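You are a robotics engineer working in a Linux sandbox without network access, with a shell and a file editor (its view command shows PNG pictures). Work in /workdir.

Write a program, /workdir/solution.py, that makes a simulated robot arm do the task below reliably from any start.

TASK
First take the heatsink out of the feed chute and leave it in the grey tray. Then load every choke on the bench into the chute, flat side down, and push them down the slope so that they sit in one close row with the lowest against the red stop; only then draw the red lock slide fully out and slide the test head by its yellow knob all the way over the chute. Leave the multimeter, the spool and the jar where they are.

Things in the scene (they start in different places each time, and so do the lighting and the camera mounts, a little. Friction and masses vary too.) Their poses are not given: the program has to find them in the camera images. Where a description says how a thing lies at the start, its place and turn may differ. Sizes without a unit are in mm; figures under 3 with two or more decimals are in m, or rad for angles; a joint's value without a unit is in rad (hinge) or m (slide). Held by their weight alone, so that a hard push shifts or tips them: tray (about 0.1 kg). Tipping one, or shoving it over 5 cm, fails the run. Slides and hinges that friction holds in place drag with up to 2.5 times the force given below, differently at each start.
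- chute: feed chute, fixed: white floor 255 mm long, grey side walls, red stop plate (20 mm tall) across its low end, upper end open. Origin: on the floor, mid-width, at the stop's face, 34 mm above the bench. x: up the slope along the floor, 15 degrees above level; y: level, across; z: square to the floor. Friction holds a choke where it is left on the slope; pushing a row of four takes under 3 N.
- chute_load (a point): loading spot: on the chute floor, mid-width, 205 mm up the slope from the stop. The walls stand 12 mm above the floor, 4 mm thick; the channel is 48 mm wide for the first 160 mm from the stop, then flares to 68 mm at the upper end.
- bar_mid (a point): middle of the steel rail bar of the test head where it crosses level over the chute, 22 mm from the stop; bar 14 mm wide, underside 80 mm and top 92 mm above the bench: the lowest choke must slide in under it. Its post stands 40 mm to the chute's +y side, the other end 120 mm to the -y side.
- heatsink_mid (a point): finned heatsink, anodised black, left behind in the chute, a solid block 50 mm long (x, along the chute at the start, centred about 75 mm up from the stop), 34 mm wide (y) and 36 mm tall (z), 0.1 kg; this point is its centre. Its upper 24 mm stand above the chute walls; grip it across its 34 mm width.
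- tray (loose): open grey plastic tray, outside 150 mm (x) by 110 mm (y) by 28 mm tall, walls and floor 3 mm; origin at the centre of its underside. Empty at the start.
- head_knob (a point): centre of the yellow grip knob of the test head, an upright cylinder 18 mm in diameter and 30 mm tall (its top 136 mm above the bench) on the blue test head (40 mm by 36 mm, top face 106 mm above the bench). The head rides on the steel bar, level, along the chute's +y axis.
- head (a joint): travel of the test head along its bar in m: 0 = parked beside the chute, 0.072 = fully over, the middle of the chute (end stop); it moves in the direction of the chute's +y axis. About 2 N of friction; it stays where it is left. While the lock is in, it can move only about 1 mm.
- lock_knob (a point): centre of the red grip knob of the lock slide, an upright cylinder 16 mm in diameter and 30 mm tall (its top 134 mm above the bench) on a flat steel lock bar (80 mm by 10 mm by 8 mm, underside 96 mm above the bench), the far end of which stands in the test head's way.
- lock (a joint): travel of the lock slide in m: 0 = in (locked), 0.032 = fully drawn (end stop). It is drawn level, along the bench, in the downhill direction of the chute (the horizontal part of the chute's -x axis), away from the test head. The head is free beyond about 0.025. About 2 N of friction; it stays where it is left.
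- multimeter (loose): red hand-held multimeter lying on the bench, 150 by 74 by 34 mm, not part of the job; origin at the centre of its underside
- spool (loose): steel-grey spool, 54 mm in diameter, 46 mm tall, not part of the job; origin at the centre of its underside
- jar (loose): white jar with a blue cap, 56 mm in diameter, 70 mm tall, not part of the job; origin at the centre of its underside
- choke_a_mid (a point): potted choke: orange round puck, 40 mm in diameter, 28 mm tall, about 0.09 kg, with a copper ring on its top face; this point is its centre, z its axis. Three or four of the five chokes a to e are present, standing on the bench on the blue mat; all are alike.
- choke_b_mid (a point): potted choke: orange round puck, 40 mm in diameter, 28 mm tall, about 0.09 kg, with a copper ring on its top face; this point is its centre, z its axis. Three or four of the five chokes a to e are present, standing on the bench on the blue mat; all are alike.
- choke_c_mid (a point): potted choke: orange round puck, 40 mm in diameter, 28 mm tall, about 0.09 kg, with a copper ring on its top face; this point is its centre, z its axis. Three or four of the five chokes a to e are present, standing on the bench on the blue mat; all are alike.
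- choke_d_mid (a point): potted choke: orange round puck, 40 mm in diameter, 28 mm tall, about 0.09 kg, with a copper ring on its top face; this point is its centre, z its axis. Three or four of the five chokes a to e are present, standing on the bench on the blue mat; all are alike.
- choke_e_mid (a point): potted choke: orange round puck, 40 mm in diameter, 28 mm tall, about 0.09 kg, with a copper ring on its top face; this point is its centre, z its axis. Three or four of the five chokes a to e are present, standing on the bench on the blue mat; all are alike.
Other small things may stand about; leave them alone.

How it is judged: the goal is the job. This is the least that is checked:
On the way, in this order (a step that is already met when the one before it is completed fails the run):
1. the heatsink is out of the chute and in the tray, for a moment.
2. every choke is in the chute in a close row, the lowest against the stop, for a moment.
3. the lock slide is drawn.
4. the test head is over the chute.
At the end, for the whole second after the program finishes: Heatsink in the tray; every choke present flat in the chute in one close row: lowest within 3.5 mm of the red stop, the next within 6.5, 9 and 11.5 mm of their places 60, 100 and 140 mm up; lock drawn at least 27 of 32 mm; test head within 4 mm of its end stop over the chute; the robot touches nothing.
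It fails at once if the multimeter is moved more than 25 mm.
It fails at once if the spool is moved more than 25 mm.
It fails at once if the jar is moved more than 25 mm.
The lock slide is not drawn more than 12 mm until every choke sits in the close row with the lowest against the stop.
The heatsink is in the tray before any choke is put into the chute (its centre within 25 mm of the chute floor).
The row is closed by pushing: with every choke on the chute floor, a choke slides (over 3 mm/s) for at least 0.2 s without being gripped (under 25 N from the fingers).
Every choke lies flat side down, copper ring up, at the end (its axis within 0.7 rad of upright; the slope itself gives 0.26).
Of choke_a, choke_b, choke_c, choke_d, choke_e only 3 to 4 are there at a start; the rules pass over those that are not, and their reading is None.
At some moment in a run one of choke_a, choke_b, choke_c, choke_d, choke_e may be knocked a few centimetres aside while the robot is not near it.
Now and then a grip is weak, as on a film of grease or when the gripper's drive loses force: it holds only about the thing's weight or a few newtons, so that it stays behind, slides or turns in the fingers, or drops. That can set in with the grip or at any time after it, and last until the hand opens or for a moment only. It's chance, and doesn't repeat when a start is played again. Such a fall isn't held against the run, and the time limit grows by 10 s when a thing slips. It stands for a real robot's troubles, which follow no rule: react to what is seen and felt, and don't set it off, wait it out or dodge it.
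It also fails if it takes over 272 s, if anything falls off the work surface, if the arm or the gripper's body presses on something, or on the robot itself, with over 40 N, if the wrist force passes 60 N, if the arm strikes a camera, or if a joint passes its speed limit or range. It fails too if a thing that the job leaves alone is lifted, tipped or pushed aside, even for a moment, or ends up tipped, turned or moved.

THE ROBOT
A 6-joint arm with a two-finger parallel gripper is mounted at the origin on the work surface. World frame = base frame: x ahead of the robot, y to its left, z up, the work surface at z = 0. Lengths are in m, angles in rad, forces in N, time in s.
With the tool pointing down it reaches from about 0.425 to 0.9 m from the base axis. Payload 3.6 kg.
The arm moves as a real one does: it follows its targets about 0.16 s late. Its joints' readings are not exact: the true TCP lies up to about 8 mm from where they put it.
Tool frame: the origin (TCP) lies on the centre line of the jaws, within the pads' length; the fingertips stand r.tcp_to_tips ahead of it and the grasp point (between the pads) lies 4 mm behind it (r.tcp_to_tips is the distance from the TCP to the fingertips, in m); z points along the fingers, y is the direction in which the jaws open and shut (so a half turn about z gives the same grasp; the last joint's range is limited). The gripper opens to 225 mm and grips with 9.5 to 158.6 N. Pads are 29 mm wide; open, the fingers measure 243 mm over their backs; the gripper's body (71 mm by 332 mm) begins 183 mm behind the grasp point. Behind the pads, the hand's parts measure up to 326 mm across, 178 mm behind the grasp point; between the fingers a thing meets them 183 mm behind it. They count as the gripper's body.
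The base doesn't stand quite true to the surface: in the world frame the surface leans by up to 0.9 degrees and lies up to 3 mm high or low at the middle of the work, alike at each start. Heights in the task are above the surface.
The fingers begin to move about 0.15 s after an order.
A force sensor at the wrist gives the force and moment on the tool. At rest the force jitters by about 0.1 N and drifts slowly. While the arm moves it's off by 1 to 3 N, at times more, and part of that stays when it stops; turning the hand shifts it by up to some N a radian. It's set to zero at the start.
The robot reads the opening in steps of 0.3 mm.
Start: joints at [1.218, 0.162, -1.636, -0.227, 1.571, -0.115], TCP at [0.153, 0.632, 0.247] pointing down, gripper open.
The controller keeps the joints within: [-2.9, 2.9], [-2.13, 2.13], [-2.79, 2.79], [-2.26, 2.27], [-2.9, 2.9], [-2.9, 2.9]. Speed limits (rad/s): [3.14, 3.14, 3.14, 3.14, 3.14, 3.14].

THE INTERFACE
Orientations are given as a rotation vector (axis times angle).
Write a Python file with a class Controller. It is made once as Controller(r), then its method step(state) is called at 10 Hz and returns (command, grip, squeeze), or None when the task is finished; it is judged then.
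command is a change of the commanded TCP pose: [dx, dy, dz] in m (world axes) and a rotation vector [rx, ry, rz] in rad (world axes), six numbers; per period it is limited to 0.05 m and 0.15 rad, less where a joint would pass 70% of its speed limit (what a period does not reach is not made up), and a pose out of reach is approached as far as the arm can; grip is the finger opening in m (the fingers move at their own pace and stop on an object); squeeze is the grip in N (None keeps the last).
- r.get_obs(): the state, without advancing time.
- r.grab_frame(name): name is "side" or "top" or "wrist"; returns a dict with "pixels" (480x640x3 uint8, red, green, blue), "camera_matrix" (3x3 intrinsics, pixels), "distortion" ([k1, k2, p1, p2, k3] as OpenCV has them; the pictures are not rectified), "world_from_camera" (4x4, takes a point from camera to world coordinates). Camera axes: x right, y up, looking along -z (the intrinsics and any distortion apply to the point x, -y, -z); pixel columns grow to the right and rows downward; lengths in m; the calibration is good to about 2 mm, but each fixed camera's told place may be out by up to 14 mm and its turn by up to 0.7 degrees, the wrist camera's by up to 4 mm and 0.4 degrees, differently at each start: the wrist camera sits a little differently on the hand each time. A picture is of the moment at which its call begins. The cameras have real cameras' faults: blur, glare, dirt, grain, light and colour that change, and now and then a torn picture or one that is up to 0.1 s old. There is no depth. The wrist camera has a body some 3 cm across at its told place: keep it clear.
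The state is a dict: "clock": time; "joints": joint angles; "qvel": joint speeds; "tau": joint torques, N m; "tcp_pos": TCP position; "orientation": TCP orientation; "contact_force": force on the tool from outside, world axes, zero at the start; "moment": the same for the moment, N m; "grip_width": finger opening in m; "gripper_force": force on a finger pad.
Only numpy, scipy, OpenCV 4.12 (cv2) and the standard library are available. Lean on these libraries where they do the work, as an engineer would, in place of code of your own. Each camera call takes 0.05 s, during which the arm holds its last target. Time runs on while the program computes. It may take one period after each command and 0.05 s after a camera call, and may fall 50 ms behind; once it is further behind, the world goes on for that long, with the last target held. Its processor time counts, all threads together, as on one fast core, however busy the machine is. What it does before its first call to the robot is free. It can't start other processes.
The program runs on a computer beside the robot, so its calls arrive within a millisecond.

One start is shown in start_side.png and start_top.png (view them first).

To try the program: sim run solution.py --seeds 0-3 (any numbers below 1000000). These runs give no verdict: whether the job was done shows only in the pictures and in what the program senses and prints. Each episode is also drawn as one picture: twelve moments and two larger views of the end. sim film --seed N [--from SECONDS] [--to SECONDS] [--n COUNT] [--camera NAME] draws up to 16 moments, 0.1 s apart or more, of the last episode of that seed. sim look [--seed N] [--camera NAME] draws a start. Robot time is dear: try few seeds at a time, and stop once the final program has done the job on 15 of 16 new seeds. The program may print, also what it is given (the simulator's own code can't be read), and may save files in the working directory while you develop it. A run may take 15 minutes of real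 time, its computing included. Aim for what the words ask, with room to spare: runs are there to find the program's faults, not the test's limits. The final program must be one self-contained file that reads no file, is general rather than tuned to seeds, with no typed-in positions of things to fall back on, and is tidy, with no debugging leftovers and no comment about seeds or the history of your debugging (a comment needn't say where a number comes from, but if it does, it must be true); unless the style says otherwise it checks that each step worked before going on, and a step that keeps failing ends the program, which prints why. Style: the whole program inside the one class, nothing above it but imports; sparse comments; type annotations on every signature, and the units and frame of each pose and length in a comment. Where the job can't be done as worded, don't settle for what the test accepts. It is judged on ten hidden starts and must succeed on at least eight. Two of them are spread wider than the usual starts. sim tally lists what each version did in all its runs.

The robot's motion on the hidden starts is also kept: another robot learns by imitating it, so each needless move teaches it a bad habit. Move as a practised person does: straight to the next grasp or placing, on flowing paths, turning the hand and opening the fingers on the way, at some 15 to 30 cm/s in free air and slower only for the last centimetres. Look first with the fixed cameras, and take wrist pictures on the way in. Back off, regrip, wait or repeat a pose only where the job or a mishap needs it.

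```bash
cd /workdir; ls -la; sim --help; nproc; python3 -V
```

View /workdir/start_side.png

View /workdir/start_top.png

```text
total 660
drwxr-xr-x  3 agent agent   4096 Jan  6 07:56 .
drwxr-xr-x 23 root  root    4096 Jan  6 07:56 ..
drwxr-xr-x  2 agent agent   4096 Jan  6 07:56 pics
-rw-r--r--  1 agent agent 288655 Jan  1  1970 start_side.png
-rw-r--r--  1 agent agent 369367 Jan  1  1970 start_top.png
usage: sim [-h] {run,look,film,tally} ...

positional arguments:
  {run,look,film,tally}

options:
  -h, --help            show this help message and exit
4
Python 3.13.15
```

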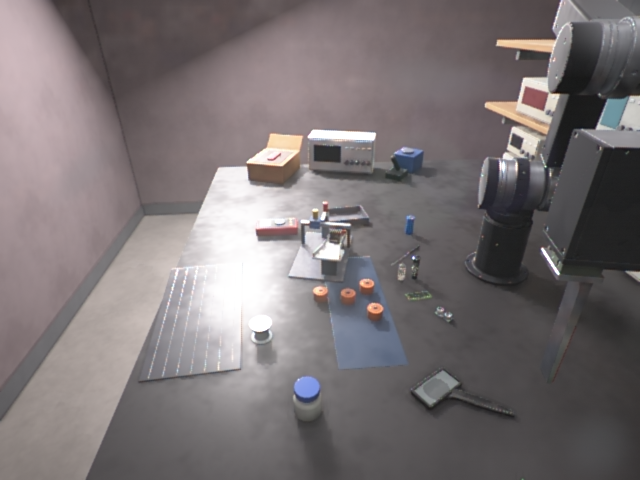

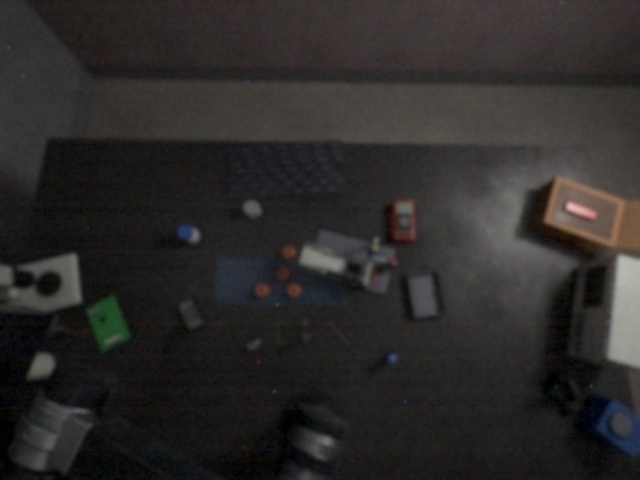

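```bash
cd /workdir; for c in run look film tally; do sim $c --help; done; ls pics; sim tally; python3 -c "import cv2,scipy,numpy;print(cv2.__version__,scipy.__version__,numpy.__version__)"; pip list 2>/dev/null
```

```bash
cd /workdir; sim look --seed 1; sim look --seed 1 --camera wrist; ls pics
```

```text
usage: sim run [-h] [--seeds SEEDS] [--film] program

positional arguments:
  program

options:
  -h, --help     show this help message and exit
  --seeds SEEDS
  --film
usage: sim look [-h] [--seed SEED] [--camera CAMERA]

options:
  -h, --help       show this help message and exit
  --seed SEED
  --camera CAMERA
usage: sim film [-h] [--seed SEED] [--from START] [--to STOP] [--n N]
                [--camera CAMERA]

options:
  -h, --help       show this help message and exit
  --seed SEED
  --from START
  --to STOP
  --n N
  --camera CAMERA
usage: sim tally [-h] [program]

positional arguments:
  program

options:
  -h, --help  show this help message and exit
no runs yet
4.12.0 1.16.1 2.3.5
```

```text
picture: /workdir/pics/look_1.png
picture: /workdir/pics/look_2.png
look_1.png
look_2.png
```

View /workdir/pics/look_1.png

View /workdir/pics/look_2.png

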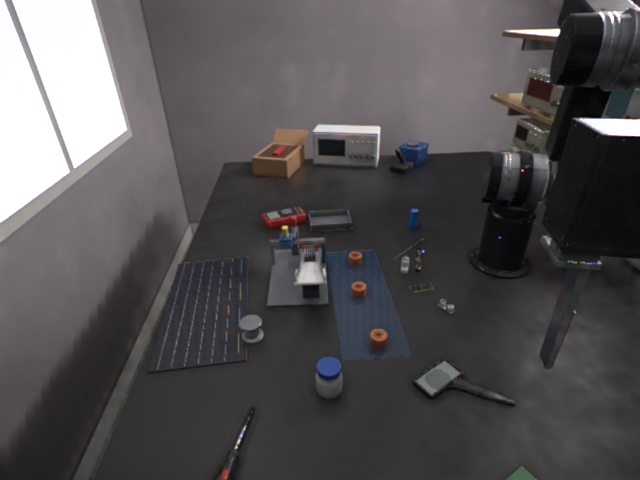

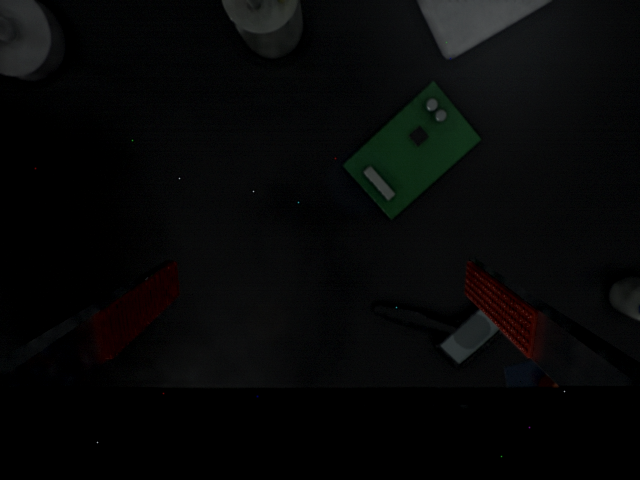

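```bash
cd /workdir; mkdir -p dev data; cat > dev/probe.py <<'E'
import numpy as np, pickle, time, os
class Controller:
    def __init__(s, r):
        s.r=r
        print([a for a in dir(r) if not a.startswith('_')], r.tcp_to_tips)
    def step(s, st):
        d={'st':st}
        for n in ('side','top','wrist'):
            d[n]=[s.r.grab_frame(n) for i in range(3)]
        k=len([f for f in os.listdir('/workdir/data') if f.startswith('p0')])
        pickle.dump(d,open('/workdir/data/p0_%d_%d.pkl'%(k,os.getpid()),'wb'))
        np.set_printoptions(precision=4,suppress=True)
        print(st)
        for n in ('side','top','wrist'):
            f=d[n][0]; print(n,f['camera_matrix'],f['distortion'],f['world_from_camera'],sep='\n')
        return None
E
sim run dev/probe.py --seeds 0-0; ls data pics
```

```text
seed 0: ran (1.75 s)
  peaks (forces smoothed over 0.04 s; joint_speed as a share of its limit): {'wrist_N': 0.28, 'joint_speed': 0.0}
  printed:
    ['Unreachable', 'get_obs', 'grab_frame', 'tcp_to_tips'] 0.008
    {'clock': 0.0, 'joints': array([ 1.2177,  0.1618, -1.6363, -0.2264,  1.5708, -0.1153]), 'qvel': array([ 0.0007, -0.0006, -0.002 , -0.0013, -0.0016, -0.0003]), 'tau': array([ -0.1943, -58.8603,  40.9571, -11.2092,  -0.0503,   0.0236]), 'tcp_pos': array([0.153 , 0.6315, 0.246 ]), 'orientation': array([ 2.4689,  1.942 , -0.0012]), 'contact_force': array([0., 0., 0.]), 'moment': array([-0.0001, -0.001 ,  0.0006]), 'gripper_force': 0.0, 'grip_width': 0.22479600000000002}
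    side
    [[390.05   0.   321.43]
     [  0.   389.66 240.47]
     [  0.     0.     1.  ]]
    [-0.0533  0.0613  0.0001  0.0002 -0.0203]
    [[-0.9985  0.0023  0.0552  0.6195]
     [ 0.0467 -0.4984  0.8657  0.9559]
     [ 0.0295  0.8669  0.4976  0.6552]
     [ 0.      0.      0.      1.    ]]
    top
    [[349.5733   0.     319.6867]
     [  0.     349.5733 246.6733]
     [  0.       0.       1.    ]]
    [0. 0. 0. 0. 0.]
    [[-0.0295  0.9751 -0.2197  0.3074]
     [-0.9995 -0.0266  0.0165 -0.0194]
     [ 0.0102  0.2201  0.9754  1.2118]
     [ 0.      0.      0.      1.    ]]
    wrist
    [[392.68   0.   327.41]
     [  0.   392.18 243.48]
     [  0.     0.     1.  ]]
    [-0.0549  0.0611 -0.      0.001  -0.0206]
    [[ 0.9719  0.2293  0.0527  0.178 ]
     [-0.2352  0.9475  0.2168  0.7204]
     [-0.0002 -0.2231  0.9748  0.5316]
     [ 0.      0.      0.      1.    ]]
1 run
data:
p0_0_1037.pkl

pics:
look_1.png
look_2.png
```

```bash
cd /workdir; rm data/*; cat > dev/probe.py <<'E'
import numpy as np, pickle, time, os
from scipy.spatial.transform import Rotation as R
class Controller:
    def __init__(s, r):
        s.r=r; s.g=None; s.fr=[]; s.log=[]
    def snap(s,n):
        st=s.r.get_obs(); f=s.r.grab_frame(n); f['st']=st; f['name']=n; s.fr.append(f)
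    def run(s):
        for n in ('side','top','wrist')*2: s.snap(n)
        p=s.st['tcp_pos'].copy(); o=R.from_rotvec(s.st['orientation'])
        D=R.from_matrix([[0,1,0],[1,0,0],[0,0,-1]])
        for tgt,T,w,cam in (([.55,.15,.22],28,.1,1),([.6,-.05,.19],14,.06,0),([.58,-.22,.19],12,.06,0)):
            tgt=np.array(tgt); d=tgt-p; rv=(D*o.inv()).as_rotvec(); u0=0
            for i in range(1,T+1):
                u=.5-.5*np.cos(np.pi*i/T)
                yield np.r_[d*(u-u0),rv*(u-u0)],w,20
                s.log.append((s.st,p+d*u))
                u0=u
                if cam and i%6==0: s.snap('wrist')
            for i in range(4):
                yield np.zeros(6),w,20
                s.log.append((s.st,tgt))
            s.snap('wrist'); p=tgt;o=D
        pickle.dump((s.fr,s.log),open('/workdir/data/p_%d.pkl'%(time.time()*1000),'wb'))
    def step(s, st):
        s.st=st
        if s.g is None: s.g=s.run()
        return next(s.g,None)
E
time sim run dev/probe.py --seeds 0-5; ls data pics
```

```text
seed 0: ran (8.55 s)
  peaks (forces smoothed over 0.04 s; joint_speed as a share of its limit): {'wrist_N': 4.72, 'joint_speed': 0.25}
seed 1: ran (8.55 s)
  peaks (forces smoothed over 0.04 s; joint_speed as a share of its limit): {'wrist_N': 4.73, 'joint_speed': 0.25}
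seed 2: ran (8.55 s)
  peaks (forces smoothed over 0.04 s; joint_speed as a share of its limit): {'wrist_N': 4.72, 'joint_speed': 0.25}
seed 3: ran (8.55 s)
  peaks (forces smoothed over 0.04 s; joint_speed as a share of its limit): {'wrist_N': 4.72, 'joint_speed': 0.25}
seed 4: ran (8.55 s)
  peaks (forces smoothed over 0.04 s; joint_speed as a share of its limit): {'wrist_N': 4.73, 'joint_speed': 0.25}
seed 5: ran (8.55 s)
  peaks (forces smoothed over 0.04 s; joint_speed as a share of its limit): {'wrist_N': 4.72, 'joint_speed': 0.25}
seed 0 drawn, picture: /workdir/pics/film_7_0.png
seed 1 drawn, picture: /workdir/pics/film_7_1.png
seed 2 drawn, picture: /workdir/pics/film_7_2.png
seed 3 drawn, picture: /workdir/pics/film_7_3.png
seed 4 drawn, picture: /workdir/pics/film_7_4.png
seed 5 drawn, picture: /workdir/pics/film_7_5.png
6 run
data:
p_1799222349789.pkl
p_1799222350553.pkl
p_1799222350573.pkl
p_1799222351630.pkl
p_1799222360999.pkl
p_1799222361346.pkl

pics:
film_7_0.png
film_7_1.png
film_7_2.png
film_7_3.png
film_7_4.png
film_7_5.png
look_1.png
look_2.png

real	0m27.411s
user	0m0.025s
sys	0m0.010s
```

```bash
cd /workdir; cat > dev/mont.py <<'E'
import pickle,glob,cv2,numpy as np
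fs=sorted(glob.glob('data/p_*.pkl'))
D=[pickle.load(open(f,'rb')) for f in fs]
def g(im): return (255*(im/255.)**.7).astype(np.uint8)[...,::-1]
def m(name,idx):
    ims=[g(d[0][idx]['pixels']) for d in D]
    cv2.imwrite(name,np.vstack([np.hstack(ims[:3]),np.hstack(ims[3:6])]))
m('pics/m_side.png',0);m('pics/m_top.png',1);m('pics/m_w1.png',-3);m('pics/m_w2.png',-2);m('pics/m_w3.png',-1)
np.set_printoptions(precision=4,suppress=True,linewidth=150)
for st,t in D[0][1]: print(round(st['clock'],2),t,st['tcp_pos'],st['contact_force'],round(st['grip_width'],4))
E
python3 dev/mont.py
```

View /workdir/pics/m_side.png

View /workdir/pics/m_top.png

View /workdir/pics/m_w2.png

View /workdir/pics/film_7_0.png

```text
0.4 [0.1543 0.63   0.246 ] [0.153  0.6315 0.246 ] [0.059  0.1467 0.3153] 0.2248
0.5 [0.158  0.6254 0.2457] [0.1533 0.6313 0.2462] [-0.8716  2.4458  0.6195] 0.2219
0.6 [0.1642 0.618  0.2453] [0.1558 0.6278 0.2463] [-1.4213  1.2254  0.5947] 0.2102
0.7 [0.1727 0.6076 0.2448] [0.161  0.621  0.2456] [-1.6694  1.0582  0.1513] 0.1971
0.8 [0.1834 0.5946 0.244 ] [0.169  0.612  0.2454] [-1.4174  1.3148  0.182 ] 0.1836
0.9 [0.1963 0.5789 0.2432] [0.1792 0.6001 0.2449] [-1.3033  0.7033  0.1275] 0.1699
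1.05 [0.2112 0.561  0.2422] [0.1945 0.5817 0.244 ] [-1.7765  1.8011  0.4822] 0.1499
1.15 [0.2277 0.5408 0.2411] [0.2062 0.5677 0.2432] [-1.1379  1.6484  0.1685] 0.1361
1.25 [0.2459 0.5188 0.2399] [0.2213 0.5495 0.2423] [-1.3356  1.1413  0.2767] 0.1227
1.35 [0.2654 0.4952 0.2387] [0.2387 0.5287 0.2413] [-1.219   1.4172 -0.7213] 0.1093
1.45 [0.2859 0.4702 0.2373] [0.2576 0.506  0.2401] [-0.6979 -0.1944  0.1866] 0.1012
1.55 [0.3073 0.4443 0.2359] [0.2776 0.4818 0.2388] [-0.5802  1.0359  0.3918] 0.1001
1.7 [0.3293 0.4177 0.2345] [0.3039 0.4495 0.237 ] [-1.7407  1.7828  0.12  ] 0.1001
1.8 [0.3515 0.3907 0.233 ] [0.3215 0.4282 0.2358] [-1.7158  1.7512  0.0081] 0.1001
1.9 [0.3737 0.3638 0.2316] [0.3425 0.4031 0.2344] [-0.078   0.3737  0.2211] 0.1001
2.0 [0.3957 0.3372 0.2301] [0.3644 0.3766 0.233 ] [-0.1381 -0.042   0.4478] 0.1001
2.1 [0.4171 0.3112 0.2287] [0.3862 0.35   0.2315] [-0.2968 -0.0209  0.8316] 0.1001
2.2 [0.4376 0.2863 0.2274] [0.4077 0.3237 0.2302] [-0.7551 -0.3301 -0.5273] 0.1001
2.35 [0.4571 0.2627 0.2261] [0.4338 0.2915 0.2313] [-0.6958  1.4995  2.1613] 0.1001
2.45 [0.4753 0.2406 0.2249] [0.4482 0.2716 0.2289] [-0.6929  1.3756  0.7994] 0.1001
2.55 [0.4919 0.2205 0.2238] [0.4633 0.2495 0.225 ] [-0.5849 -0.3433 -1.0736] 0.1001
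2.65 [0.5067 0.2025 0.2228] [0.4799 0.229  0.2236] [ 0.5581 -0.4532  0.1529] 0.1001
2.75 [0.5196 0.1869 0.222 ] [0.4953 0.2102 0.2227] [ 0.6546  0.0842 -0.5661] 0.1001
2.85 [0.5303 0.1738 0.2213] [0.5089 0.1936 0.2218] [ 0.5659 -1.2362  0.4821] 0.1001
3.0 [0.5389 0.1635 0.2207] [0.524  0.1758 0.2211] [-0.9354 -0.814   0.1732] 0.1001
3.1 [0.545  0.156  0.2203] [0.5328 0.1674 0.2212] [0.4774 0.4601 0.5868] 0.1001
3.2 [0.5488 0.1515 0.2201] [0.5405 0.1596 0.2209] [ 0.2566 -0.9095  0.1719] 0.1001
3.3 [0.55 0.15 0.22] [0.5458 0.154  0.2206] [ 0.6341 -0.9173 -0.0989] 0.1001
3.4 [0.55 0.15 0.22] [0.5486 0.1511 0.2204] [ 0.1054 -0.6297  0.247 ] 0.1001
3.5 [0.55 0.15 0.22] [0.5496 0.1502 0.2204] [-0.1007  0.1898  0.1321] 0.1001
3.6 [0.55 0.15 0.22] [0.5499 0.15   0.2204] [-0.5078  0.2788  0.0713] 0.1001
3.7 [0.55 0.15 0.22] [0.55   0.1503 0.2205] [-0.4721  0.3883  0.1581] 0.1001
3.85 [0.5506 0.1475 0.2196] [0.5501 0.1501 0.2205] [-0.559   0.7453  0.1381] 0.1001
3.95 [0.5525 0.1401 0.2185] [0.5509 0.1483 0.2206] [-0.8146  1.7461 -0.3595] 0.097
4.05 [0.5555 0.1282 0.2167] [0.5533 0.1429 0.2209] [-0.7697  1.6973 -0.1225] 0.0852
4.15 [0.5594 0.1123 0.2144] [0.5575 0.1331 0.2213] [-0.7315  1.3836 -0.1422] 0.0721
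4.25 [0.5642 0.0934 0.2115] [0.5613 0.119  0.2195] [-0.2269  0.872   1.2736] 0.0618
4.35 [0.5694 0.0723 0.2083] [0.5646 0.1014 0.2156] [-0.5637  0.4789 -0.6475] 0.0603
4.45 [0.575 0.05  0.205] [0.5695 0.0814 0.2124] [-0.0413  1.1382 -0.2743] 0.0601
4.55 [0.5806 0.0277 0.2017] [0.5749 0.0599 0.2092] [0.603  1.076  0.1725] 0.0601
4.65 [0.5858 0.0066 0.1985] [0.5797 0.0378 0.2051] [ 0.4929 -0.0244  0.3014] 0.0601
4.75 [ 0.5906 -0.0123  0.1956] [0.5832 0.0166 0.1999] [-0.2342 -1.1942  1.0047] 0.0601
4.85 [ 0.5945 -0.0282  0.1933] [ 0.5857 -0.0029  0.1944] [-0.3633 -1.2558 -1.3727] 0.0601
4.95 [ 0.5975 -0.0401  0.1915] [ 0.5901 -0.0199  0.1919] [ 0.228  -0.8891 -0.2775] 0.0601
5.05 [ 0.5994 -0.0475  0.1904] [ 0.5945 -0.0335  0.1911] [ 0.0999 -1.4855  0.0255] 0.0601
5.15 [ 0.6  -0.05  0.19] [ 0.5975 -0.0429  0.1905] [-0.6491 -1.6376 -0.4458] 0.0601
5.25 [ 0.6  -0.05  0.19] [ 0.599  -0.0477  0.1902] [-0.0648 -1.5526  0.1547] 0.0601
5.35 [ 0.6  -0.05  0.19] [ 0.5997 -0.0492  0.1903] [-0.0391  0.1211  0.425 ] 0.0601
5.45 [ 0.6  -0.05  0.19] [ 0.5999 -0.0495  0.1904] [-0.2839  0.18    0.2748] 0.0601
5.55 [ 0.6  -0.05  0.19] [ 0.6    -0.0496  0.1905] [-0.1974  0.1016  0.4546] 0.0601
5.7 [ 0.5997 -0.0529  0.19  ] [ 0.6001 -0.0497  0.1905] [-0.3104  1.0251  0.1934] 0.0601
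5.8 [ 0.5987 -0.0614  0.19  ] [ 0.5999 -0.0518  0.1905] [0.0117 1.7313 0.1594] 0.0601
5.9 [ 0.5971 -0.0749  0.19  ] [ 0.5993 -0.0582  0.1905] [-0.0323  1.2421  0.6189] 0.0601
6.0 [ 0.595  -0.0925  0.19  ] [ 0.5981 -0.0695  0.1905] [0.7321 2.0461 0.6551] 0.0601
6.1 [ 0.5926 -0.113   0.19  ] [ 0.5961 -0.0851  0.1905] [0.3335 1.6908 0.6318] 0.0601
6.2 [ 0.59  -0.135  0.19 ] [ 0.5939 -0.1041  0.1906] [-0.2713  0.7925  0.5626] 0.0601
6.3 [ 0.5874 -0.157   0.19  ] [ 0.5917 -0.1252  0.1907] [-0.9382 -0.3607  0.2811] 0.0601
6.4 [ 0.585  -0.1775  0.19  ] [ 0.5894 -0.147   0.1909] [-0.5061 -0.104  -0.2864] 0.0601
6.5 [ 0.5829 -0.1951  0.19  ] [ 0.5873 -0.168   0.1912] [-1.0966 -0.7198 -0.1713] 0.0601
6.6 [ 0.5813 -0.2086  0.19  ] [ 0.5854 -0.1869  0.1915] [-0.6987 -1.4226  0.0486] 0.0601
6.7 [ 0.5803 -0.2171  0.19  ] [ 0.584  -0.2022  0.1917] [ 0.3939 -1.4213  0.6703] 0.0601
6.8 [ 0.58 -0.22  0.19] [ 0.5826 -0.2126  0.1916] [-0.6042 -1.738   0.276 ] 0.0601
6.9 [ 0.58 -0.22  0.19] [ 0.5813 -0.2177  0.1911] [-0.6863 -1.1891  0.7546] 0.0601
7.0 [ 0.58 -0.22  0.19] [ 0.5808 -0.2192  0.1909] [-0.3593  0.0583  0.2261] 0.0601
7.1 [ 0.58 -0.22  0.19] [ 0.5806 -0.2195  0.1908] [-0.2842  0.3183  0.2071] 0.0601
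7.2 [ 0.58 -0.22  0.19] [ 0.5805 -0.2194  0.1907] [-0.2625  0.3692  0.092 ] 0.0601
```

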